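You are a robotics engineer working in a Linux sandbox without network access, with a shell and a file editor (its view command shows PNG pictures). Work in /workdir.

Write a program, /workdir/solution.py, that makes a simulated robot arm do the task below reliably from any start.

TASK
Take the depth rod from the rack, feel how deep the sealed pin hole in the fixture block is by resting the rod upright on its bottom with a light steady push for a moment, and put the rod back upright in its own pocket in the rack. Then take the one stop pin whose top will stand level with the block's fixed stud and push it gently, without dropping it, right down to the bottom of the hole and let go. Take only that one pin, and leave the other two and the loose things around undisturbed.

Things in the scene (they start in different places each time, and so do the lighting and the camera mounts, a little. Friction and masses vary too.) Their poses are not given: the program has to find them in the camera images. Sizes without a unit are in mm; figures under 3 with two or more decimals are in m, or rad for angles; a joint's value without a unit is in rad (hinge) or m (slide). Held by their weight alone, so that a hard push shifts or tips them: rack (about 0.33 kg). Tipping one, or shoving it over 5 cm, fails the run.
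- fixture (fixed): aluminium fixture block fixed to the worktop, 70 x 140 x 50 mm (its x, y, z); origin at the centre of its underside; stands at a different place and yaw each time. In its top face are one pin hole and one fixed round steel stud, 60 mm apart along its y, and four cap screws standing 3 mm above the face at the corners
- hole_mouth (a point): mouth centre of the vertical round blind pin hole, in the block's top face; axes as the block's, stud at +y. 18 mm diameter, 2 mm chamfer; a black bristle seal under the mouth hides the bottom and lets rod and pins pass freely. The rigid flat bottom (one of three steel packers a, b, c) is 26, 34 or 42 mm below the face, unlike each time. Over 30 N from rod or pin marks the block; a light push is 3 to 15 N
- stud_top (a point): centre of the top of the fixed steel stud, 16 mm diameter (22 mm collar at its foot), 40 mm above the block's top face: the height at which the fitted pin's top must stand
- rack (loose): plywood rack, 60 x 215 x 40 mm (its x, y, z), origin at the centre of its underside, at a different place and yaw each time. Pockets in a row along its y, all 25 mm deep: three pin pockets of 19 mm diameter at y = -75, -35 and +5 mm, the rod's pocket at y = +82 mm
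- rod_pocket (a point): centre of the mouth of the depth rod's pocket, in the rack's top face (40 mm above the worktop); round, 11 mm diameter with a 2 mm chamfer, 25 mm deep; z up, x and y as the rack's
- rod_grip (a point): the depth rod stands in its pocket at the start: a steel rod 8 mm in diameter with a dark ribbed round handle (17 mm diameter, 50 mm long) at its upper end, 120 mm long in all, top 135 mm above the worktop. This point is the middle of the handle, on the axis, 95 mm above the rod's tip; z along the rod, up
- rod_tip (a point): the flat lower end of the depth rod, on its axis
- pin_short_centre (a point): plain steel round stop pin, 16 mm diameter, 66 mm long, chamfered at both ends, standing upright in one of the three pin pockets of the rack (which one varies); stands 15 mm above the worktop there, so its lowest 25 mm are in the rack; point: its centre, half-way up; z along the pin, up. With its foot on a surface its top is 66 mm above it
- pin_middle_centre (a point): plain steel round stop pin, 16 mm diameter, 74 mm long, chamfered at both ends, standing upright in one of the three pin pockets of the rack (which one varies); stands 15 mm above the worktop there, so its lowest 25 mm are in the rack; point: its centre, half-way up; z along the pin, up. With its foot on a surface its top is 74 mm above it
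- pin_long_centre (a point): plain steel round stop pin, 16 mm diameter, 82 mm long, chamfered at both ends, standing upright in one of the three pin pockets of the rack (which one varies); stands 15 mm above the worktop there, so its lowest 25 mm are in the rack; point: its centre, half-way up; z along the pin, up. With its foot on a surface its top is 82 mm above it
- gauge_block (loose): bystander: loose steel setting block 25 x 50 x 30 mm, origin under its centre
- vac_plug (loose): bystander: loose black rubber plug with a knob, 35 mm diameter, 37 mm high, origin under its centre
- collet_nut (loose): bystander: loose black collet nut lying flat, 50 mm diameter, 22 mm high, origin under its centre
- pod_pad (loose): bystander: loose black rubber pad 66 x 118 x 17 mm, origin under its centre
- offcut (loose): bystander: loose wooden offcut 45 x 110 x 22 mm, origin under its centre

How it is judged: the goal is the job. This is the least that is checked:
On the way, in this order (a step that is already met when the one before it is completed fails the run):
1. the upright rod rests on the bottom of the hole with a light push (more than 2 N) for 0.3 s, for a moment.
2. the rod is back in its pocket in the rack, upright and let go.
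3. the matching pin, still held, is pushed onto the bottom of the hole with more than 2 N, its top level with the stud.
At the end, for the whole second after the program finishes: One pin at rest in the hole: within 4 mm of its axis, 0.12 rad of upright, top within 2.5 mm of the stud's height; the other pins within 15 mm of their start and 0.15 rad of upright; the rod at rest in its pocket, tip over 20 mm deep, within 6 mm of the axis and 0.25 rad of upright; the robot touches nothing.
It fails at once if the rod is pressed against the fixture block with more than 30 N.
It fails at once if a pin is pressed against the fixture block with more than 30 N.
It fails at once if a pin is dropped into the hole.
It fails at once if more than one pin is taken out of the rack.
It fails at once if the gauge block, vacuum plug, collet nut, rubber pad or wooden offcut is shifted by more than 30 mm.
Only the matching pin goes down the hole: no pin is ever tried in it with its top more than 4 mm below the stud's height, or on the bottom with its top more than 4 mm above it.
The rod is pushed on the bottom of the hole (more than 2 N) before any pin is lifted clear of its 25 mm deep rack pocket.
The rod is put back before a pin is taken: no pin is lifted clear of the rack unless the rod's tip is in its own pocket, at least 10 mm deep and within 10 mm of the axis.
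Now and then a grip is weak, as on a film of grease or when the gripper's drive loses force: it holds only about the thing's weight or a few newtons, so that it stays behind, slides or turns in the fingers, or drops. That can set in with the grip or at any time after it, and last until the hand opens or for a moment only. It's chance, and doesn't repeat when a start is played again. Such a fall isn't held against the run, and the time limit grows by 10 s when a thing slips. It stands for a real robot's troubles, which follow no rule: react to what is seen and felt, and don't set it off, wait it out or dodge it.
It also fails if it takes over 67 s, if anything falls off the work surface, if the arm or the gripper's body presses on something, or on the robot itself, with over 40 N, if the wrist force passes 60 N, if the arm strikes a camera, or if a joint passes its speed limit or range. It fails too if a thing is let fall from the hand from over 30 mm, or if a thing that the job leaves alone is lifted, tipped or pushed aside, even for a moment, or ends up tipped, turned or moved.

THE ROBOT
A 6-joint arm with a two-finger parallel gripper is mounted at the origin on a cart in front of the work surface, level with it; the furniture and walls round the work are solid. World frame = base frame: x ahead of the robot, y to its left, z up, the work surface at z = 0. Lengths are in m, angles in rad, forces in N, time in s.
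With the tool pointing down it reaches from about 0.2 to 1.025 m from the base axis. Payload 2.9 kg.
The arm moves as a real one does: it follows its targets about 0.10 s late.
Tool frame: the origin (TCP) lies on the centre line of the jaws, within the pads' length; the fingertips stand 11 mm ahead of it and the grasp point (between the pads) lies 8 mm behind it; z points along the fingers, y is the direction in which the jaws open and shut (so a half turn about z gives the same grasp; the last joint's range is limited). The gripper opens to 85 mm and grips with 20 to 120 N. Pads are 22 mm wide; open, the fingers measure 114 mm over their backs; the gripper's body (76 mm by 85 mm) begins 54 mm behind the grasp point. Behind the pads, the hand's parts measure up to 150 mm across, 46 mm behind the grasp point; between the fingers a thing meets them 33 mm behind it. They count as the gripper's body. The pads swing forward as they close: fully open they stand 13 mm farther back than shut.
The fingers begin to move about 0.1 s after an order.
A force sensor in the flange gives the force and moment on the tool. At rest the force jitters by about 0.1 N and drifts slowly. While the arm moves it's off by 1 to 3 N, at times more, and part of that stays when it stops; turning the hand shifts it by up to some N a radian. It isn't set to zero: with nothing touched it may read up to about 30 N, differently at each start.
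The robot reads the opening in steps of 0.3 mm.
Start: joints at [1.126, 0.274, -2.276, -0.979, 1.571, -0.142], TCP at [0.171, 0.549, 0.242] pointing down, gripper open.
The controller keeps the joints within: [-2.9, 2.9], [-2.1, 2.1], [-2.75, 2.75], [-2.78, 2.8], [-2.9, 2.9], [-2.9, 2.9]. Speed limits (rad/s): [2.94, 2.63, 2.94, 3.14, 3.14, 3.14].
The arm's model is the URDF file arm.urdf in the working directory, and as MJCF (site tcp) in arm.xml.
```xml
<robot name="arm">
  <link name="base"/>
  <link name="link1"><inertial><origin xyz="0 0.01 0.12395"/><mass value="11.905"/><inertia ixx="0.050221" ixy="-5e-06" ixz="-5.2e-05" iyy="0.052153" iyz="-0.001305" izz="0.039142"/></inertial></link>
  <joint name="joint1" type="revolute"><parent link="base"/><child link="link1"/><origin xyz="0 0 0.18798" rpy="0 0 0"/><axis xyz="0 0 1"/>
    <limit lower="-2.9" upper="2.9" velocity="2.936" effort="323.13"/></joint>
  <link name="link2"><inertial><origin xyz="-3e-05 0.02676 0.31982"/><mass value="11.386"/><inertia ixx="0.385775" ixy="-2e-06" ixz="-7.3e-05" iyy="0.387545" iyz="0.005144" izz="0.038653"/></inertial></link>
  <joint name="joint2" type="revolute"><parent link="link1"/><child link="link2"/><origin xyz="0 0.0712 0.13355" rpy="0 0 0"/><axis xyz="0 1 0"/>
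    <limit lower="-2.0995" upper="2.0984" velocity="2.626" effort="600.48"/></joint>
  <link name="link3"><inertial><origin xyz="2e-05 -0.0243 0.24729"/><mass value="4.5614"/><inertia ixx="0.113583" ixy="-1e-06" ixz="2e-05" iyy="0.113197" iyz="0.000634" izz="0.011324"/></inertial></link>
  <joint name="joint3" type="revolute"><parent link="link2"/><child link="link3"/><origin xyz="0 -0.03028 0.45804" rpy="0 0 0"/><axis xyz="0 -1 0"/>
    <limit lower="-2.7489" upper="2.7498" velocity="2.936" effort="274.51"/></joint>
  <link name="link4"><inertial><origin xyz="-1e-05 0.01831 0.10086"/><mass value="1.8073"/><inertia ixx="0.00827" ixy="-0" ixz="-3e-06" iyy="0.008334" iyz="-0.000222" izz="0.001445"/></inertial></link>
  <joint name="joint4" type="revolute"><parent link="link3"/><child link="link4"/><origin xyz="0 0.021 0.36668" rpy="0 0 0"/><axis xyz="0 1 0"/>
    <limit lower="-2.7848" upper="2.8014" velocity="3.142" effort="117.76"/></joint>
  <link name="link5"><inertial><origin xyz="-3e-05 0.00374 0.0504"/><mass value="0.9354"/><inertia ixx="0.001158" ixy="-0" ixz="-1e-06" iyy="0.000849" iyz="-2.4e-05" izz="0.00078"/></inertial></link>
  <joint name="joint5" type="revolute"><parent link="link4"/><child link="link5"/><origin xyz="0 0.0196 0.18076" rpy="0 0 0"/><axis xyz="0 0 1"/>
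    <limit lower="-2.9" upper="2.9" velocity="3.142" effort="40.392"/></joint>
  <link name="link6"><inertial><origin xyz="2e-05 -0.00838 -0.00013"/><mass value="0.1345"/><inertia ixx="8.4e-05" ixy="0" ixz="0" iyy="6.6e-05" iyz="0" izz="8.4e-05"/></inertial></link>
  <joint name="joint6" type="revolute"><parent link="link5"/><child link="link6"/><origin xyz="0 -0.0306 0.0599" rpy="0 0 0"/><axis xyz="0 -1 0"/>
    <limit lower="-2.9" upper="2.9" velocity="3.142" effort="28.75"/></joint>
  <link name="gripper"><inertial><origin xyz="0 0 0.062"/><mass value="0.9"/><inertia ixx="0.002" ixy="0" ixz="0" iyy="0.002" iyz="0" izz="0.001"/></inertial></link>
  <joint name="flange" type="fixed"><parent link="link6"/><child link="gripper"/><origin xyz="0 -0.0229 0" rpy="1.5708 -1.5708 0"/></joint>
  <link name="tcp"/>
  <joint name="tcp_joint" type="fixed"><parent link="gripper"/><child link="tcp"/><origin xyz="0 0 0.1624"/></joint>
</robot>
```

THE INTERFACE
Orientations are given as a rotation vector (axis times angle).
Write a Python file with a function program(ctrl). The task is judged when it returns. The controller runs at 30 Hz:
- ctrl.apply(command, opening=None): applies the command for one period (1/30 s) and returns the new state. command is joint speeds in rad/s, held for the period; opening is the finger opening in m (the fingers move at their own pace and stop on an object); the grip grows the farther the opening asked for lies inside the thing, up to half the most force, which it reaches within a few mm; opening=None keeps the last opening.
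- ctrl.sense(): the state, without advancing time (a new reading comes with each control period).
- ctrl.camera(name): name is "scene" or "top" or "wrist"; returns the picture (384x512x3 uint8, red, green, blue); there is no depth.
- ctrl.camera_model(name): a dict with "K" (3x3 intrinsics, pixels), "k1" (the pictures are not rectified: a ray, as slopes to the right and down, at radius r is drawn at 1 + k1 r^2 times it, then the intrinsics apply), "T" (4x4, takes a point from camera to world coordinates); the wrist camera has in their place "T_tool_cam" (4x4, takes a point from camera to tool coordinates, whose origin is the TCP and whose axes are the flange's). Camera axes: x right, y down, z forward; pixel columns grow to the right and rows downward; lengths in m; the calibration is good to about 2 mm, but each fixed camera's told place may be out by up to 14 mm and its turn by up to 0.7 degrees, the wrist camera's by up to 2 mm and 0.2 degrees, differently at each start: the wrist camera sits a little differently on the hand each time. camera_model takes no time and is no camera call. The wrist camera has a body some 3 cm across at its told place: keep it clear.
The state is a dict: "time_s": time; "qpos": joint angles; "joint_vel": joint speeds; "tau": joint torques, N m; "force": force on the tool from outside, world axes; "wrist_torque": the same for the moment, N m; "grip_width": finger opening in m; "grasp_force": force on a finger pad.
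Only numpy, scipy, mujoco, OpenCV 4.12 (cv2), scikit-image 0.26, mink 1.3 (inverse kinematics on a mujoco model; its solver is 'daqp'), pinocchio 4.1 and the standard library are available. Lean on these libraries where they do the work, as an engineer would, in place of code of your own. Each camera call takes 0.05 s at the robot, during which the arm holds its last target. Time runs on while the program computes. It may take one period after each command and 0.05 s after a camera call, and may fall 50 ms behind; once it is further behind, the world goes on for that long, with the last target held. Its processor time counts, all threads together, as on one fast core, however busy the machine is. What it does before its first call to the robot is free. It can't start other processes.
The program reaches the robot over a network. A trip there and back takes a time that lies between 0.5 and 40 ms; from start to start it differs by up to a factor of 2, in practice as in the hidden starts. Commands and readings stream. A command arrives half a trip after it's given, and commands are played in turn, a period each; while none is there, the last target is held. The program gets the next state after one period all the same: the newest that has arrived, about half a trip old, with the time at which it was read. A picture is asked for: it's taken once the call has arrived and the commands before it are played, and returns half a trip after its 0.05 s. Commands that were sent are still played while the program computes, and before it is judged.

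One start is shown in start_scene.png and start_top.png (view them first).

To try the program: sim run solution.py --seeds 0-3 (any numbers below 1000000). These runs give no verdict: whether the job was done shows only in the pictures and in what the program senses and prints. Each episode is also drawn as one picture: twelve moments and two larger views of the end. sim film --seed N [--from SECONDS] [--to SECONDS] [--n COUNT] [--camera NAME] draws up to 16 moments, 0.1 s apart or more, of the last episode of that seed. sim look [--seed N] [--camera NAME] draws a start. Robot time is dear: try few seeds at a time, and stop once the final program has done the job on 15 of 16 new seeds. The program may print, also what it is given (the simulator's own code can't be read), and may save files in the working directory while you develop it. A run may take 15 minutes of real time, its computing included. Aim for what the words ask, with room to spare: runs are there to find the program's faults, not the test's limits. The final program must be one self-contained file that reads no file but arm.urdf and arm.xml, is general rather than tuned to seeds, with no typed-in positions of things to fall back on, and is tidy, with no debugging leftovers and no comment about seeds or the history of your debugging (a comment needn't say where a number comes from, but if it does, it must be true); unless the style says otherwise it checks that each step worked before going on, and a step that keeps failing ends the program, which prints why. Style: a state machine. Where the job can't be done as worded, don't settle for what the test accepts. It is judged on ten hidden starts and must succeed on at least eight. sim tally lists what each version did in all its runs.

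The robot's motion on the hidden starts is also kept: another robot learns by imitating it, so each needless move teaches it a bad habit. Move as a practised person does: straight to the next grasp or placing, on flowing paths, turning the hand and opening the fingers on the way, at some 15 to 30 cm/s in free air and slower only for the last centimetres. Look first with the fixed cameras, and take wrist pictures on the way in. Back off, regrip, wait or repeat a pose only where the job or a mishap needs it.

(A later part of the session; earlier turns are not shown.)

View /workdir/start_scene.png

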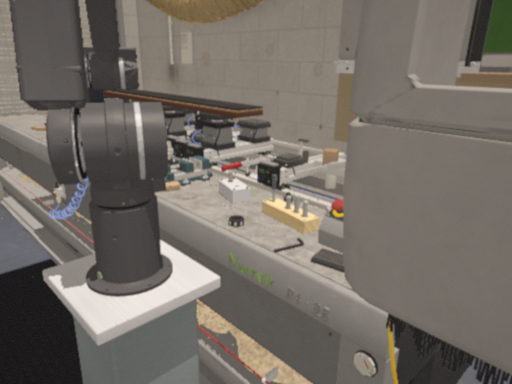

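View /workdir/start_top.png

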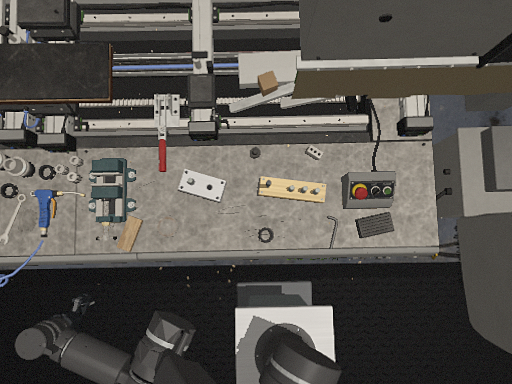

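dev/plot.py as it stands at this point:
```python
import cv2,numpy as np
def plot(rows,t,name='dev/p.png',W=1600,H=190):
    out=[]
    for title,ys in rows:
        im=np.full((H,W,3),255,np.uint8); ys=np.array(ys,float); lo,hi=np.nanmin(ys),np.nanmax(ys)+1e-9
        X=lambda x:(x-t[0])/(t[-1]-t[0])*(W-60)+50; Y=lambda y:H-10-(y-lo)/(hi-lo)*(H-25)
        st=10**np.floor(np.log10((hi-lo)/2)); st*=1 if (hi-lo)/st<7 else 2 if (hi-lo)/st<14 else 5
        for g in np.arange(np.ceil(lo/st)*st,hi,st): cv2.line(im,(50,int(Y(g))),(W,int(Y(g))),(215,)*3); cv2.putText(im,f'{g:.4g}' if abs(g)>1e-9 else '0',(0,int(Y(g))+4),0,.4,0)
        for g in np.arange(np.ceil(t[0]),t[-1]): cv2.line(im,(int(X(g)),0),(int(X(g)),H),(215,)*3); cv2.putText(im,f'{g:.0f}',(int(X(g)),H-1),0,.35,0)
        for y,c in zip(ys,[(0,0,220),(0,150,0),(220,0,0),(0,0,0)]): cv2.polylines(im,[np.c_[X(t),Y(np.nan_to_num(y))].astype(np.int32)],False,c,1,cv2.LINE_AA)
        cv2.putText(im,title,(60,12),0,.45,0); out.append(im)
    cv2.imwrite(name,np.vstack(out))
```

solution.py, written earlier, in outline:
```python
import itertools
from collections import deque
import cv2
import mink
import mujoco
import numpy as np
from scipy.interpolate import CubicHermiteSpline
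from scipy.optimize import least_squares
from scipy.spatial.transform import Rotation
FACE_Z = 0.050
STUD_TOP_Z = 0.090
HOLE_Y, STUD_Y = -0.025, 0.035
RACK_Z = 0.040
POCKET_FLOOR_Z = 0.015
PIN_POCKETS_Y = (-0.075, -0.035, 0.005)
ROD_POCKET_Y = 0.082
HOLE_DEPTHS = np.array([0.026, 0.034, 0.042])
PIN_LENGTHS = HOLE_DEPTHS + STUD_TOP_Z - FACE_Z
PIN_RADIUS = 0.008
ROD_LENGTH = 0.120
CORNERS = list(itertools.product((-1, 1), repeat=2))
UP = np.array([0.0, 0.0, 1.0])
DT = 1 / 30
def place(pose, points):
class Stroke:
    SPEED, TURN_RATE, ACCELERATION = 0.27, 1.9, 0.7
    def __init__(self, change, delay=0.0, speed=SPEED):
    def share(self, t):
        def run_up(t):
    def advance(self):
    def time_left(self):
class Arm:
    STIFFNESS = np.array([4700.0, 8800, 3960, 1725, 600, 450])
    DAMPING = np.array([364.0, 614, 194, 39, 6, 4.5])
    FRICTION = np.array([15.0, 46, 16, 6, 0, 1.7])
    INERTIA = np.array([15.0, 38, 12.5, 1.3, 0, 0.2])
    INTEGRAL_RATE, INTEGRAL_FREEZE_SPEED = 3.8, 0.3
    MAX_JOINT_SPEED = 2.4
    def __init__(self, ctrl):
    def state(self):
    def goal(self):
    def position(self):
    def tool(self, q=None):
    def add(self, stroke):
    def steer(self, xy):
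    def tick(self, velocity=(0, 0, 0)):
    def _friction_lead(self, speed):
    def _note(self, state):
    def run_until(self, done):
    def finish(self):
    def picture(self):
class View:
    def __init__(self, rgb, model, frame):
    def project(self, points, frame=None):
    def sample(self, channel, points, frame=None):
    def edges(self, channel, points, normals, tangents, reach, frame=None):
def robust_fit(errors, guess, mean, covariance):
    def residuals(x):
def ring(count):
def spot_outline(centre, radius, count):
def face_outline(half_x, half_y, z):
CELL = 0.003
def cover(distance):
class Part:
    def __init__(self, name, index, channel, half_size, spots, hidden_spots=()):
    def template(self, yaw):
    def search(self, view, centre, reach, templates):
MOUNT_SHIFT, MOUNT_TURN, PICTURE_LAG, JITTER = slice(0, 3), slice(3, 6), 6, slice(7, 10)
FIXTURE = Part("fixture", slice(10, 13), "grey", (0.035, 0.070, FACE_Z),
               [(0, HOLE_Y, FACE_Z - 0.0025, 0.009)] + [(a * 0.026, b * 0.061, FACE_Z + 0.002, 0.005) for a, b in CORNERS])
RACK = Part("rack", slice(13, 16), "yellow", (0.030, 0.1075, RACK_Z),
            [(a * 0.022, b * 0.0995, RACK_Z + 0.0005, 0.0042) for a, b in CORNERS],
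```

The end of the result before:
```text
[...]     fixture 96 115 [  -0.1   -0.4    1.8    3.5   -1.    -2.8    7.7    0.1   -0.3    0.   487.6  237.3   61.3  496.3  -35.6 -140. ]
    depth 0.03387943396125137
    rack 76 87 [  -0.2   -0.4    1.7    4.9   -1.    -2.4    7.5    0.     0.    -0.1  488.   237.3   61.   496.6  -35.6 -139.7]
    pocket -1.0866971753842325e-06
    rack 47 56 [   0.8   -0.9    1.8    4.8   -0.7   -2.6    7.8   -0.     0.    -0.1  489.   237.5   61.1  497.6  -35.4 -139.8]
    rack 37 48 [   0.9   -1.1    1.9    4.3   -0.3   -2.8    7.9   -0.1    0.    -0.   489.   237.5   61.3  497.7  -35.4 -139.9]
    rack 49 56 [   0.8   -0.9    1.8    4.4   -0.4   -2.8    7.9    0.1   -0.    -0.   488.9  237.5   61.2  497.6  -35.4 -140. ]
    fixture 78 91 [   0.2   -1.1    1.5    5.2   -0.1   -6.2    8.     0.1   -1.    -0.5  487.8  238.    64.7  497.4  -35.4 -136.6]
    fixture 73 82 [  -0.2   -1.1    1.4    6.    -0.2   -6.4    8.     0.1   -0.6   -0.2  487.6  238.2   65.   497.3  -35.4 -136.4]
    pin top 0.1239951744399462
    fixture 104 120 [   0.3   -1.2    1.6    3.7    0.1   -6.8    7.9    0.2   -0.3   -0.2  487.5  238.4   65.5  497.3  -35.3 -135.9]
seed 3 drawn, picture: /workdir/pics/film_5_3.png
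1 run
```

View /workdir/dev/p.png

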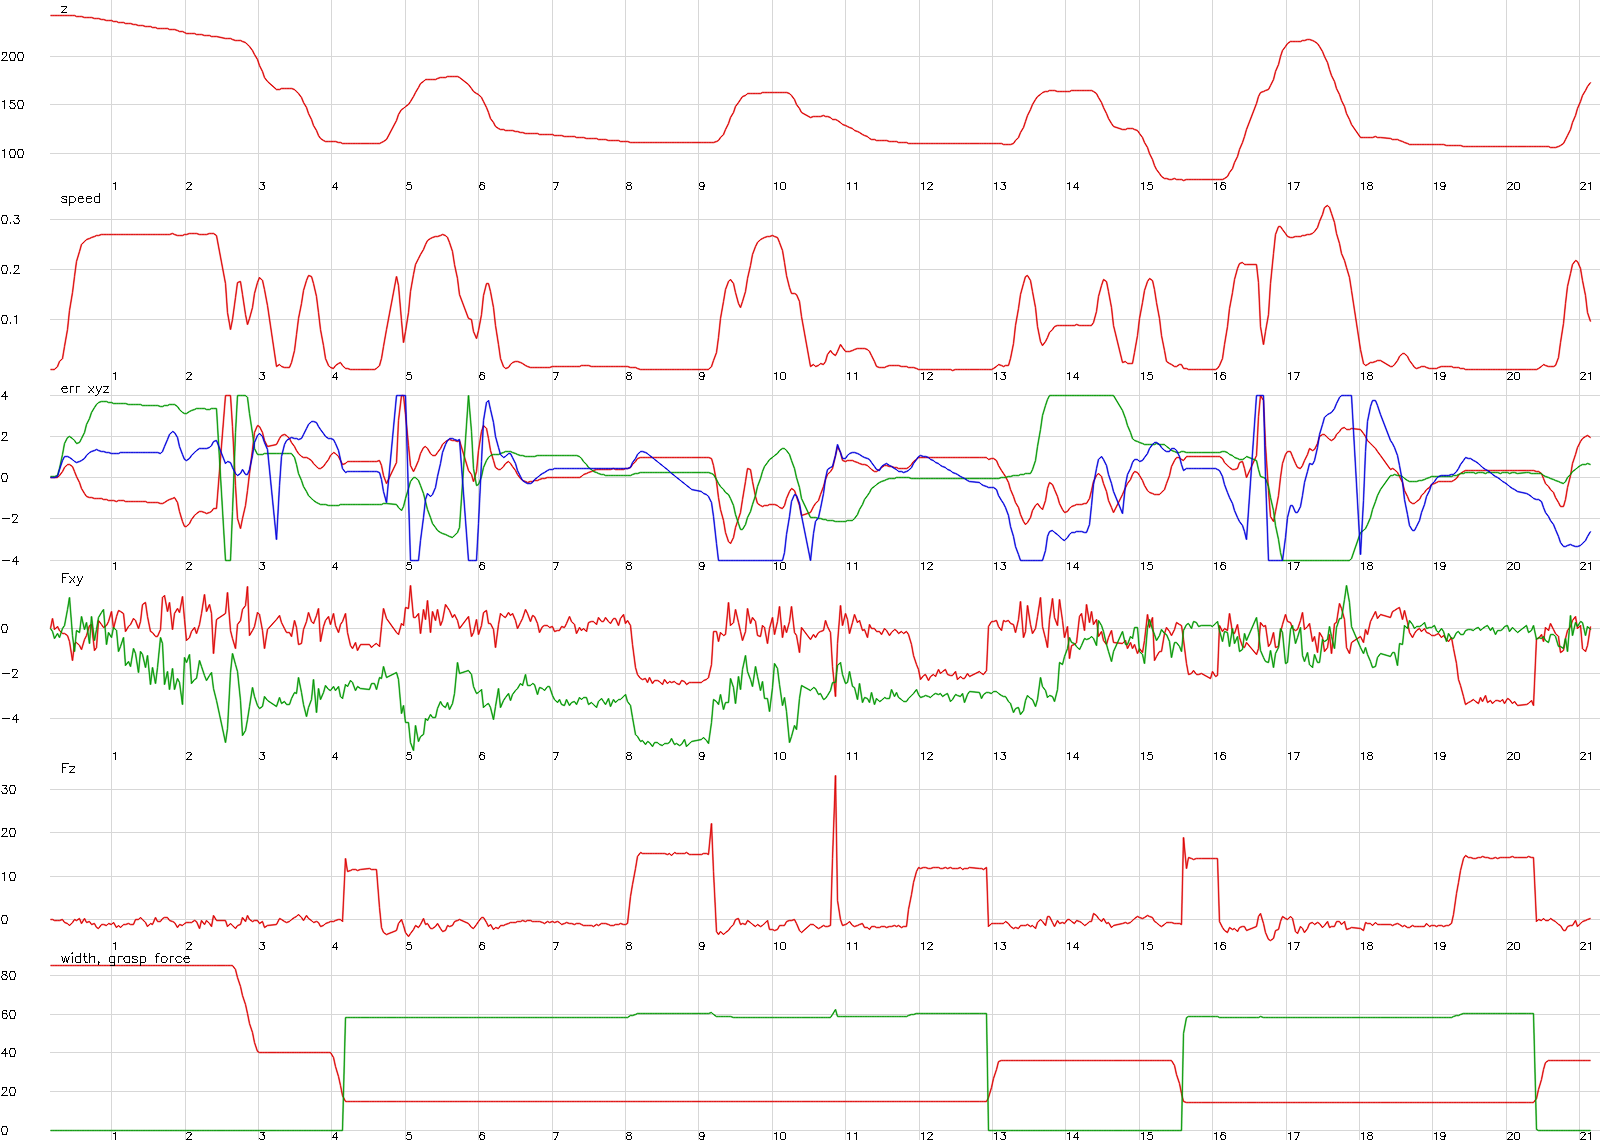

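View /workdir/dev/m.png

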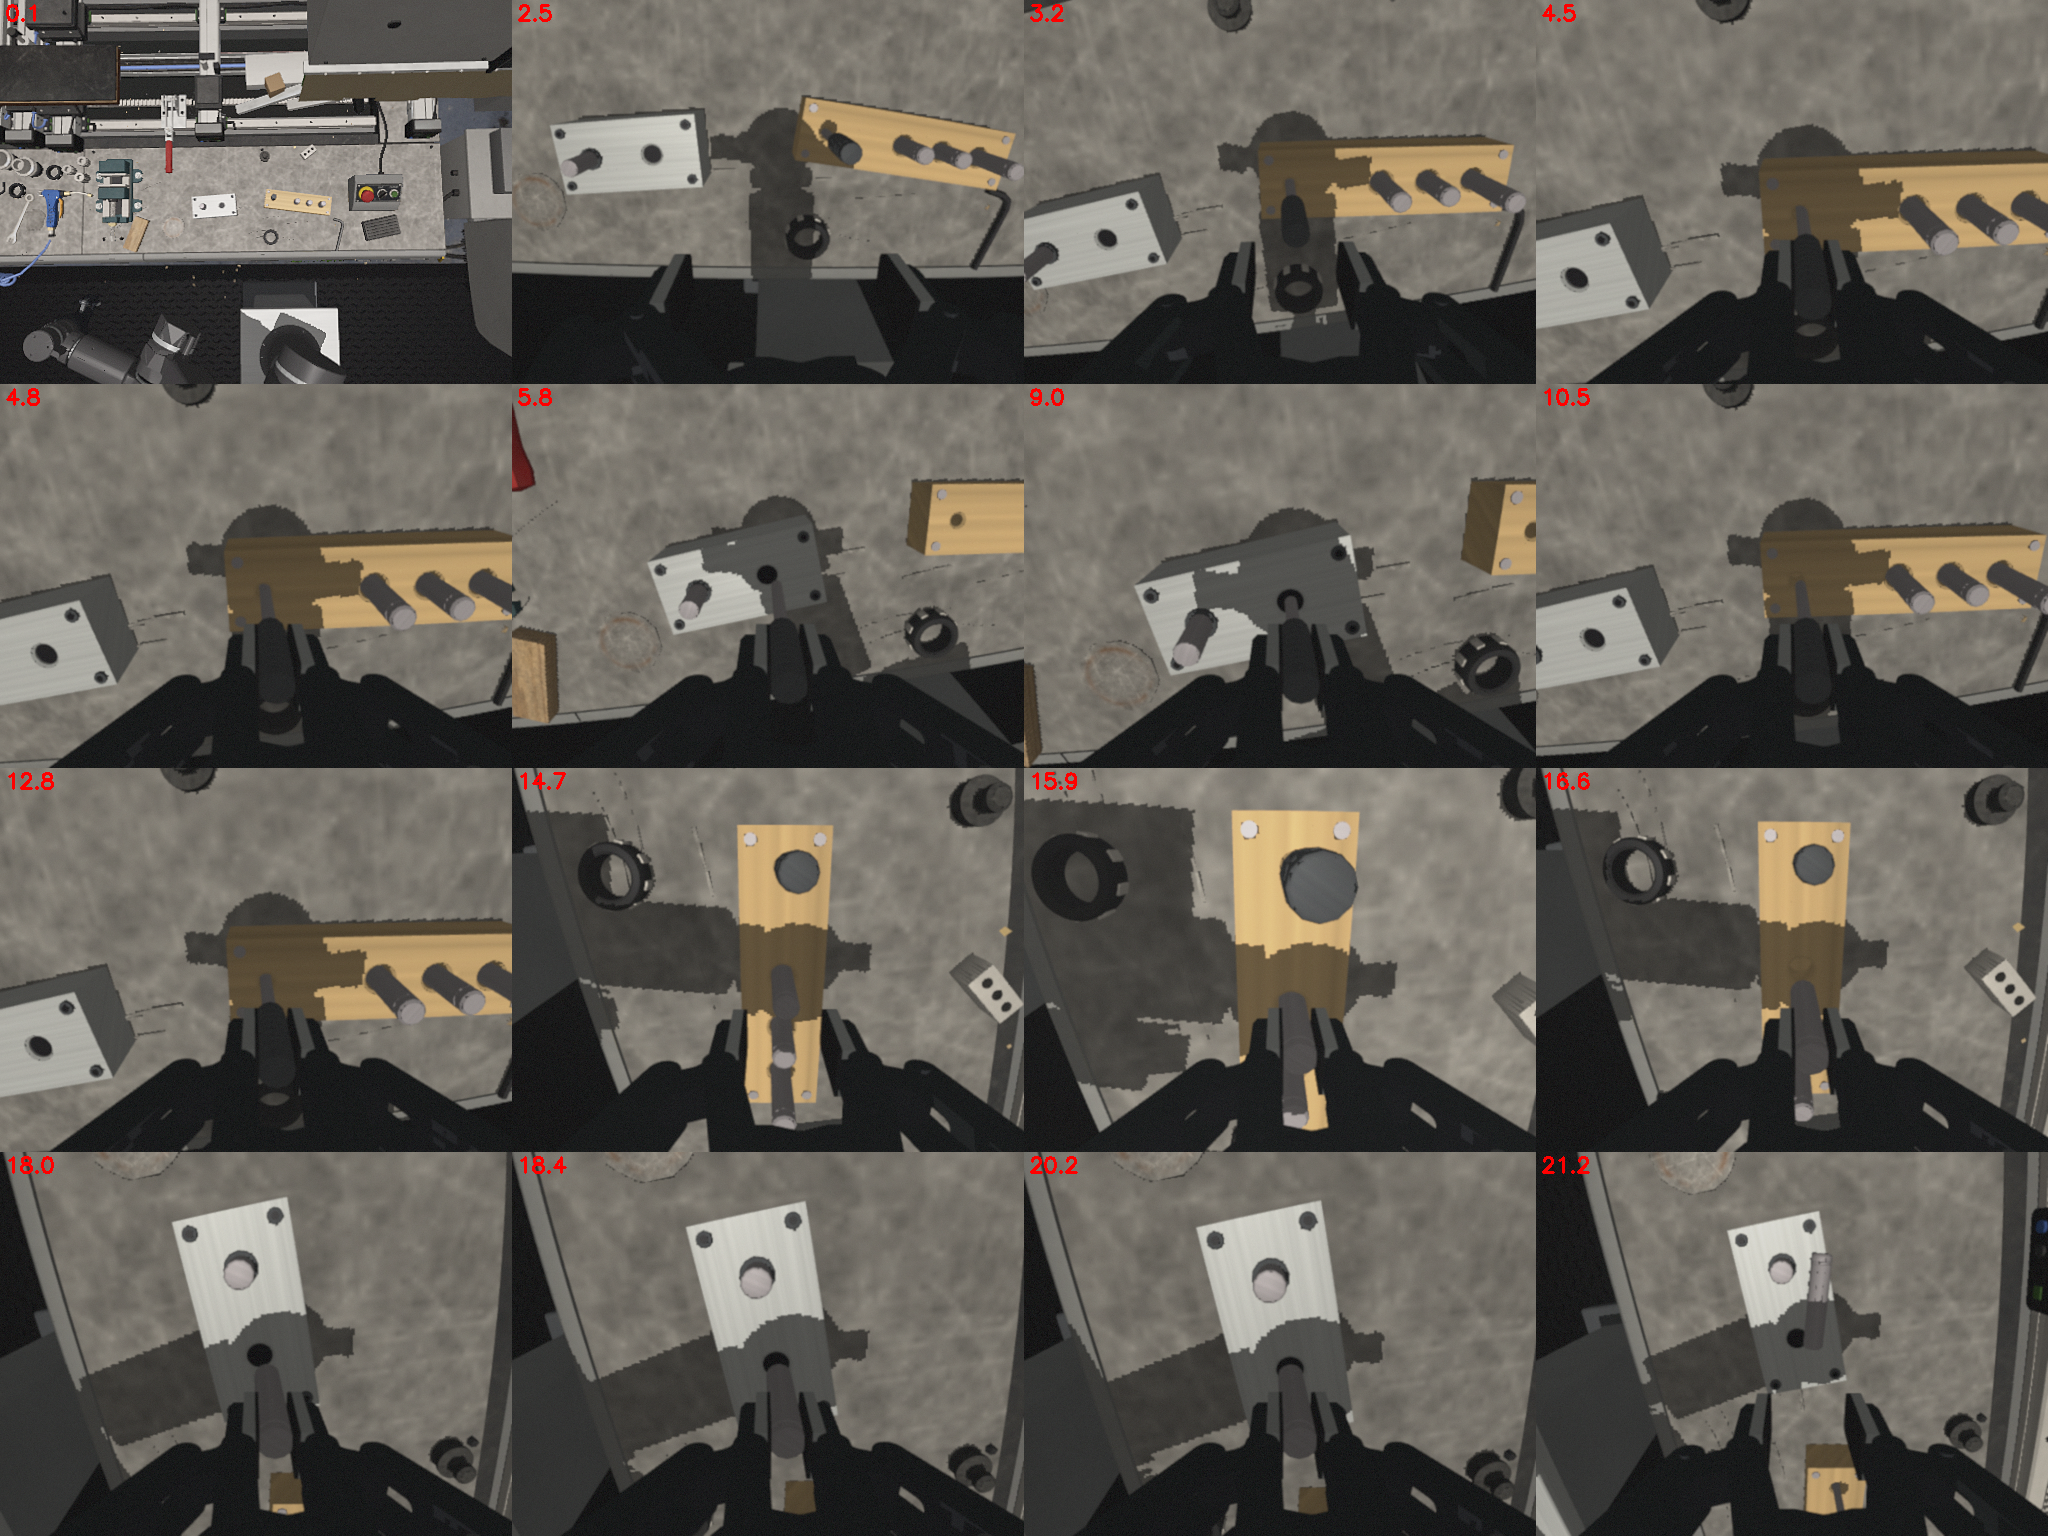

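```bash
cd /workdir; cat > dev/ld.py <<'E'
import sys,pickle; sys.path[:0]=['.','dev']
from solution import *
from plot import plot
np.set_printoptions(precision=2,suppress=True,linewidth=200)
_M=mujoco.MjModel.from_xml_path("arm.xml"); _D=mujoco.MjData(_M)
def fk(q):
    _D.qpos[:]=q; mujoco.mj_kinematics(_M,_D); T=np.eye(4); T[:3,:3]=_D.site_xmat[0].reshape(3,3); T[:3,3]=_D.site_xpos[0]; return T
def load(n,lag=.058):
    d=pickle.load(open(f'dev/logs/{n}.pkl','rb')); V=[]; m=d['models']['wrist']
    for p in d['pics']:
        if p[0]!='wrist': continue
        S={l[2]['time_s']:l[2] for l in d['log'][max(0,p[4]-6):p[4]]}; S[p[3]['time_s']]=p[3]; S=list(S.values())
        h=CubicHermiteSpline(*([s[k] for s in S] for k in('time_s','qpos','joint_vel'))) if len(S)>1 else lambda t:S[0]['qpos']; t=p[3]['time_s']-lag
        v=View(p[1],m,fk(h(t))@m['T_tool_cam']); v.tool=fk(h(t)); v.tool_rate=(fk(h(t+.01))-fk(h(t-.01)))/.02; v.raw=p[1]; v.t=t; v.q=h(t); v.width=p[3]['grip_width']; v.i=p[4]; V.append(v)
    return d,V
def zoom(v,box=(215,170,345,340),k=4,g=.6,pts=()):
    im=v.raw[box[1]:box[3],box[0]:box[2],::-1]; im=cv2.resize((255*(im/255)**g).astype(np.uint8),None,fx=k,fy=k,interpolation=cv2.INTER_CUBIC)
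    for u in pts: cv2.circle(im,tuple(((u-box[:2]+.5)*k).astype(int).tolist()),1,(0,0,255),-1)
    return cv2.putText(im,f'{v.t:.1f}',(5,20),0,.7,(0,255,0),2)
def sheet(ims,n,name='dev/m.png'):
    ims=ims+[ims[0]*0]*(-len(ims)%n); cv2.imwrite(name,np.vstack([np.hstack(ims[i:i+n]) for i in range(0,len(ims),n)]))
E
cat > dev/a1.py <<'E'
from ld import *
d,V=load(3); sheet([zoom(V[i]) for i in (2,5,6,9,10,11,12,13)],4)
for i,l in enumerate(d['log']):
    s=l[2];t=s['time_s']
    if 7.95<t<8.3 or 9<t<9.3 or 10.7<t<10.95 or 19.2<t<19.45 or 4.05<t<4.25: print(round(t,2),fk(s['qpos'])[:3,3]*1e3,l[0][:3]*1e3,(s['qpos']-l[1])*1e3,s['force'],s['wrist_torque'],s['tau'][:4],round(s['grip_width']*1e3,1))
E
python dev/a1.py
```

View /workdir/dev/m.png

```text
4.08 [509.59  44.19 111.32] [508.56  45.54 110.  ] [-2.53 -2.03  0.63 -0.6   0.01  1.01] [ 2.29 -2.11  0.85] [-0.03 -0.03 -0.01] [ -6.52   4.78 -10.76 -12.49] 27.9
4.12 [509.39  44.22 110.88] [508.56  45.54 110.  ] [-2.51 -1.13  0.56 -0.72  0.01  1.  ] [ 2.62 -2.53  0.85] [-0.04 -0.04 -0.02] [ -5.03   1.51 -10.71 -12.64] 22.9
4.15 [509.18  44.23 110.43] [508.56  45.54 110.  ] [-2.51 -0.26  0.51 -0.76  0.    1.01] [ 2.77 -2.63  0.38] [-0.04 -0.03 -0.01] [ -3.53  -1.69 -10.72 -12.68] 17.9
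4.18 [509.22  44.23 110.26] [508.56  45.54 110.  ] [-2.51  0.38  0.61 -1.29  0.02  1.  ] [ 3.14 -2.03 15.05] [-0.02  0.05 -0.01] [ -2.03  -2.19 -10.91 -10.5 ] 14.5
4.22 [509.33  44.22 110.3 ] [508.56  45.54 110.  ] [-2.51  0.82  0.55 -2.41 -0.    1.  ] [ 2.28 -2.08 12.03] [-0.    0.21 -0.01] [ -1.21  -3.57 -10.73  -9.05] 14.5
7.97 [489.59 212.46 112.16] [489.18 212.37 110.87] [-0.03 -3.55  0.53  2.97  0.02  0.49] [ 3.07 -2.55 -0.28] [-0.04 -0.04 -0.01] [-15.82   0.14  -9.05 -13.02] 14.5
8.0 [489.59 212.45 111.93] [489.18 212.37 110.63] [-0.04 -3.55  0.54  2.97  0.    0.48] [ 2.67 -2.45 -0.33] [-0.04 -0.03 -0.01] [-15.79   0.11  -9.07 -13.03] 14.5
8.03 [489.59 212.46 111.7 ] [489.18 212.37 110.4 ] [-0.03 -3.55  0.54  2.96  0.01  0.49] [ 2.81 -2.77 -0.14] [-0.03 -0.03 -0.01] [-15.76   0.06  -9.08 -13.03] 14.5
8.07 [489.66 212.48 111.53] [489.18 212.37 110.17] [-0.03 -3.58  0.58  2.77  0.    0.47] [ 2.59 -2.94  6.11] [-0.13  0.08 -0.01] [-15.75   0.62  -9.2  -12.32] 14.5
8.1 [489.82 212.52 111.5 ] [489.18 212.37 110.16] [-0.04 -2.85  0.58  1.32  0.    0.48] [ 1.77 -3.47  8.95] [-0.25  0.28  0.  ] [-15.73   2.56  -9.29 -10.88] 14.5
8.13 [489.98 212.55 111.47] [489.18 212.37 110.19] [-0.04 -2.1   0.6  -0.11 -0.01  0.49] [ 0.73 -4.23 12.65] [-0.36  0.46 -0.  ] [-15.72   4.4   -9.34 -10.37] 14.5
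8.17 [490.09 212.58 111.43] [489.18 212.37 110.25] [-0.04 -1.28  0.6  -1.46 -0.01  0.49] [ 0.42 -4.3  15.36] [-0.44  0.61 -0.  ] [-15.72  -2.15  -9.34  -9.47] 14.5
8.2 [490.15 212.6  111.42] [489.18 212.37 110.34] [-0.04 -0.67  0.59 -2.38 -0.01  0.49] [ 0.25 -4.52 16.4 ] [-0.49  0.7  -0.01] [-15.73  -8.74  -9.33  -8.76] 14.5
8.23 [490.16 212.6  111.42] [489.18 212.37 110.43] [-0.03 -0.33  0.59 -2.74 -0.03  0.49] [ 0.23 -4.49 16.09] [-0.49  0.68 -0.01] [-15.74 -29.93  -9.18  -6.36] 14.5
8.27 [490.15 212.6  111.41] [489.18 212.37 110.53] [-0.04  0.02  0.58 -3.08 -0.02  0.48] [ 0.24 -4.64 16.08] [-0.49  0.69 -0.01] [-15.73 -51.3   -8.9   -3.63] 14.5
9.03 [490.16 212.6  111.42] [489.18 212.37 112.42] [-0.04  6.59  0.48 -9.76 -0.02  0.47] [ 0.07 -4.45 15.82] [-0.49  0.69 -0.01] [-15.74 -58.88  -2.19   2.46] 14.5
9.07 [490.15 212.6  111.41] [489.18 212.37 112.93] [ -0.04   8.4    0.43 -11.61  -0.02   0.48] [ 0.15 -4.35 16.01] [-0.48  0.68 -0.  ] [-15.71 -58.69  -2.2    2.54] 14.5
9.1 [490.16 212.6  111.43] [489.18 212.37 114.28] [ -0.04  13.06   0.35 -16.4   -0.02   0.48] [ 0.22 -4.47 16.13] [-0.48  0.69 -0.01] [-15.73 -59.35  -2.16   2.69] 14.5
9.13 [490.16 212.6  111.43] [489.18 212.37 116.7 ] [ -0.04  21.53   0.12 -25.08  -0.02   0.47] [ 0.31 -4.61 15.94] [-0.48  0.69 -0.01] [-15.72 -82.92  -0.93   4.22] 14.5
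9.17 [490.08 212.58 111.35] [489.18 212.37 120.34] [ -0.05  34.01  -0.27 -37.45  -0.     0.48] [ 0.88 -3.69 23.14] [-0.26  0.53 -0.02] [ -15.73 -130.23    2.13    5.92] 14.5
9.2 [489.75 212.5  111.43] [489.18 212.37 125.13] [ -0.05  49.12  -1.09 -51.91   0.02   0.48] [ 2.34 -2.65 11.87] [ 0.03  0.06 -0.01] [ -15.72 -174.91    5.3     6.51] 14.5
9.23 [488.99 212.29 111.78] [489.18 212.37 130.85] [ -0.06  64.9   -2.43 -65.69  -0.     0.48] [ 2.32 -2.77 -1.93] [-0.06 -0.01 -0.01] [ -15.71 -212.65    8.13    3.29] 14.5
9.27 [488.21 212.08 113.1 ] [489.18 212.37 137.18] [ -0.07  79.19  -4.12 -78.2    0.01   0.49] [ 1.9  -2.89 -2.58] [-0.06 -0.01 -0.02] [ -15.73 -235.36   11.71    2.15] 14.5
10.72 [509.28  42.18 138.41] [509.35  44.22 133.67] [ -4.06 -16.77  -0.1   15.31   0.01  -5.13] [ 2.82 -2.63 -0.81] [-0.04 -0.03 -0.01] [ -1.76  53.9   -7.16 -13.46] 14.5
10.76 [509.52  42.16 137.65] [509.35  44.22 132.33] [ -4.06 -18.31   0.28  16.62   0.01  -5.13] [ 2.56 -2.48 -0.78] [-0.04 -0.03 -0.01] [  0.42  41.07  -7.75 -13.21] 14.5
10.79 [509.63  42.15 136.44] [509.35  44.22 131.  ] [ -4.06 -18.87   0.64  17.69   0.01  -5.15] [ 2.29 -2.27 -0.41] [-0.04 -0.02 -0.01] [  2.73  26.61  -8.44 -13.31] 14.5
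10.82 [509.77  42.14 135.11] [509.35  44.22 129.67] [ -4.05 -18.96   1.04  18.29   0.01  -5.13] [ 0.79 -1.91 14.85] [ 0.02  0.2  -0.01] [  5.1   16.39  -9.3  -12.66] 14.5
10.86 [510.4   42.09 134.32] [509.35  44.22 128.33] [ -4.06 -19.06   1.46  16.71   0.01  -5.14] [-0.53 -1.93 34.25] [ 0.02  0.88 -0.01] [  6.62  12.93 -10.04  -6.45] 14.5
10.89 [510.87  42.07 133.51] [509.35  44.22 127.  ] [ -4.04 -19.38   1.66  15.42   0.04  -5.13] [ 1.81 -1.18  5.16] [ 0.35  0.54 -0.  ] [  7.74  14.34 -10.8   -5.71] 14.5
10.93 [510.54  42.09 131.82] [509.35  44.22 125.67] [ -4.06 -19.77   1.82  17.87   0.06  -5.13] [ 3.5  -1.03  0.87] [ 0.32 -0.27 -0.01] [  8.72   9.9  -10.5  -13.22] 14.5
19.22 [489.25 213.11 108.15] [489.43 213.04 107.17] [ 0.21 -3.38 -0.4   2.89  0.01 -0.03] [ 1.88  0.27 -0.46] [ 0.01 -0.03 -0.01] [ 13.62  -0.2    3.25 -13.01] 14.2
19.25 [489.26 213.11 107.92] [489.43 213.04 106.93] [ 0.21 -3.38 -0.39  2.9   0.01 -0.02] [ 2.05  0.05 -0.12] [ 0.01 -0.02 -0.01] [ 13.47  -0.39   3.7  -13.04] 14.2
19.28 [489.28 213.12 107.7 ] [489.43 213.04 106.7 ] [ 0.22 -3.39 -0.38  2.86  0.01 -0.02] [1.57 0.04 1.91] [ 0.04  0.05 -0.03] [ 13.34  -0.45   4.12 -12.93] 14.2
19.32 [489.38 213.15 107.6 ] [489.43 213.04 106.47] [ 0.2  -3.47 -0.35  2.51  0.02 -0.01] [0.91 0.32 6.91] [ 0.04  0.27 -0.03] [ 13.2    0.75   4.55 -11.83] 14.2
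19.35 [489.52 213.19 107.56] [489.43 213.04 106.47] [ 0.21 -2.77 -0.35  1.19  0.02  0.02] [0.22 0.36 9.45] [ 0.02  0.36 -0.02] [ 13.07   2.43   4.96 -10.96] 14.2
19.38 [489.63 213.22 107.49] [489.43 213.04 106.5 ] [ 0.21 -1.99 -0.34 -0.11  0.03  0.01] [-0.07  0.19 12.28] [ 0.01  0.48 -0.03] [ 13.06   4.14   4.94 -10.48] 14.2
19.42 [489.74 213.25 107.44] [489.43 213.04 106.55] [ 0.21 -1.22 -0.33 -1.39  0.03  0.03] [-0.53  0.2  14.85] [ 0.01  0.61 -0.03] [13.07 -3.4   4.94 -9.61] 14.2
```

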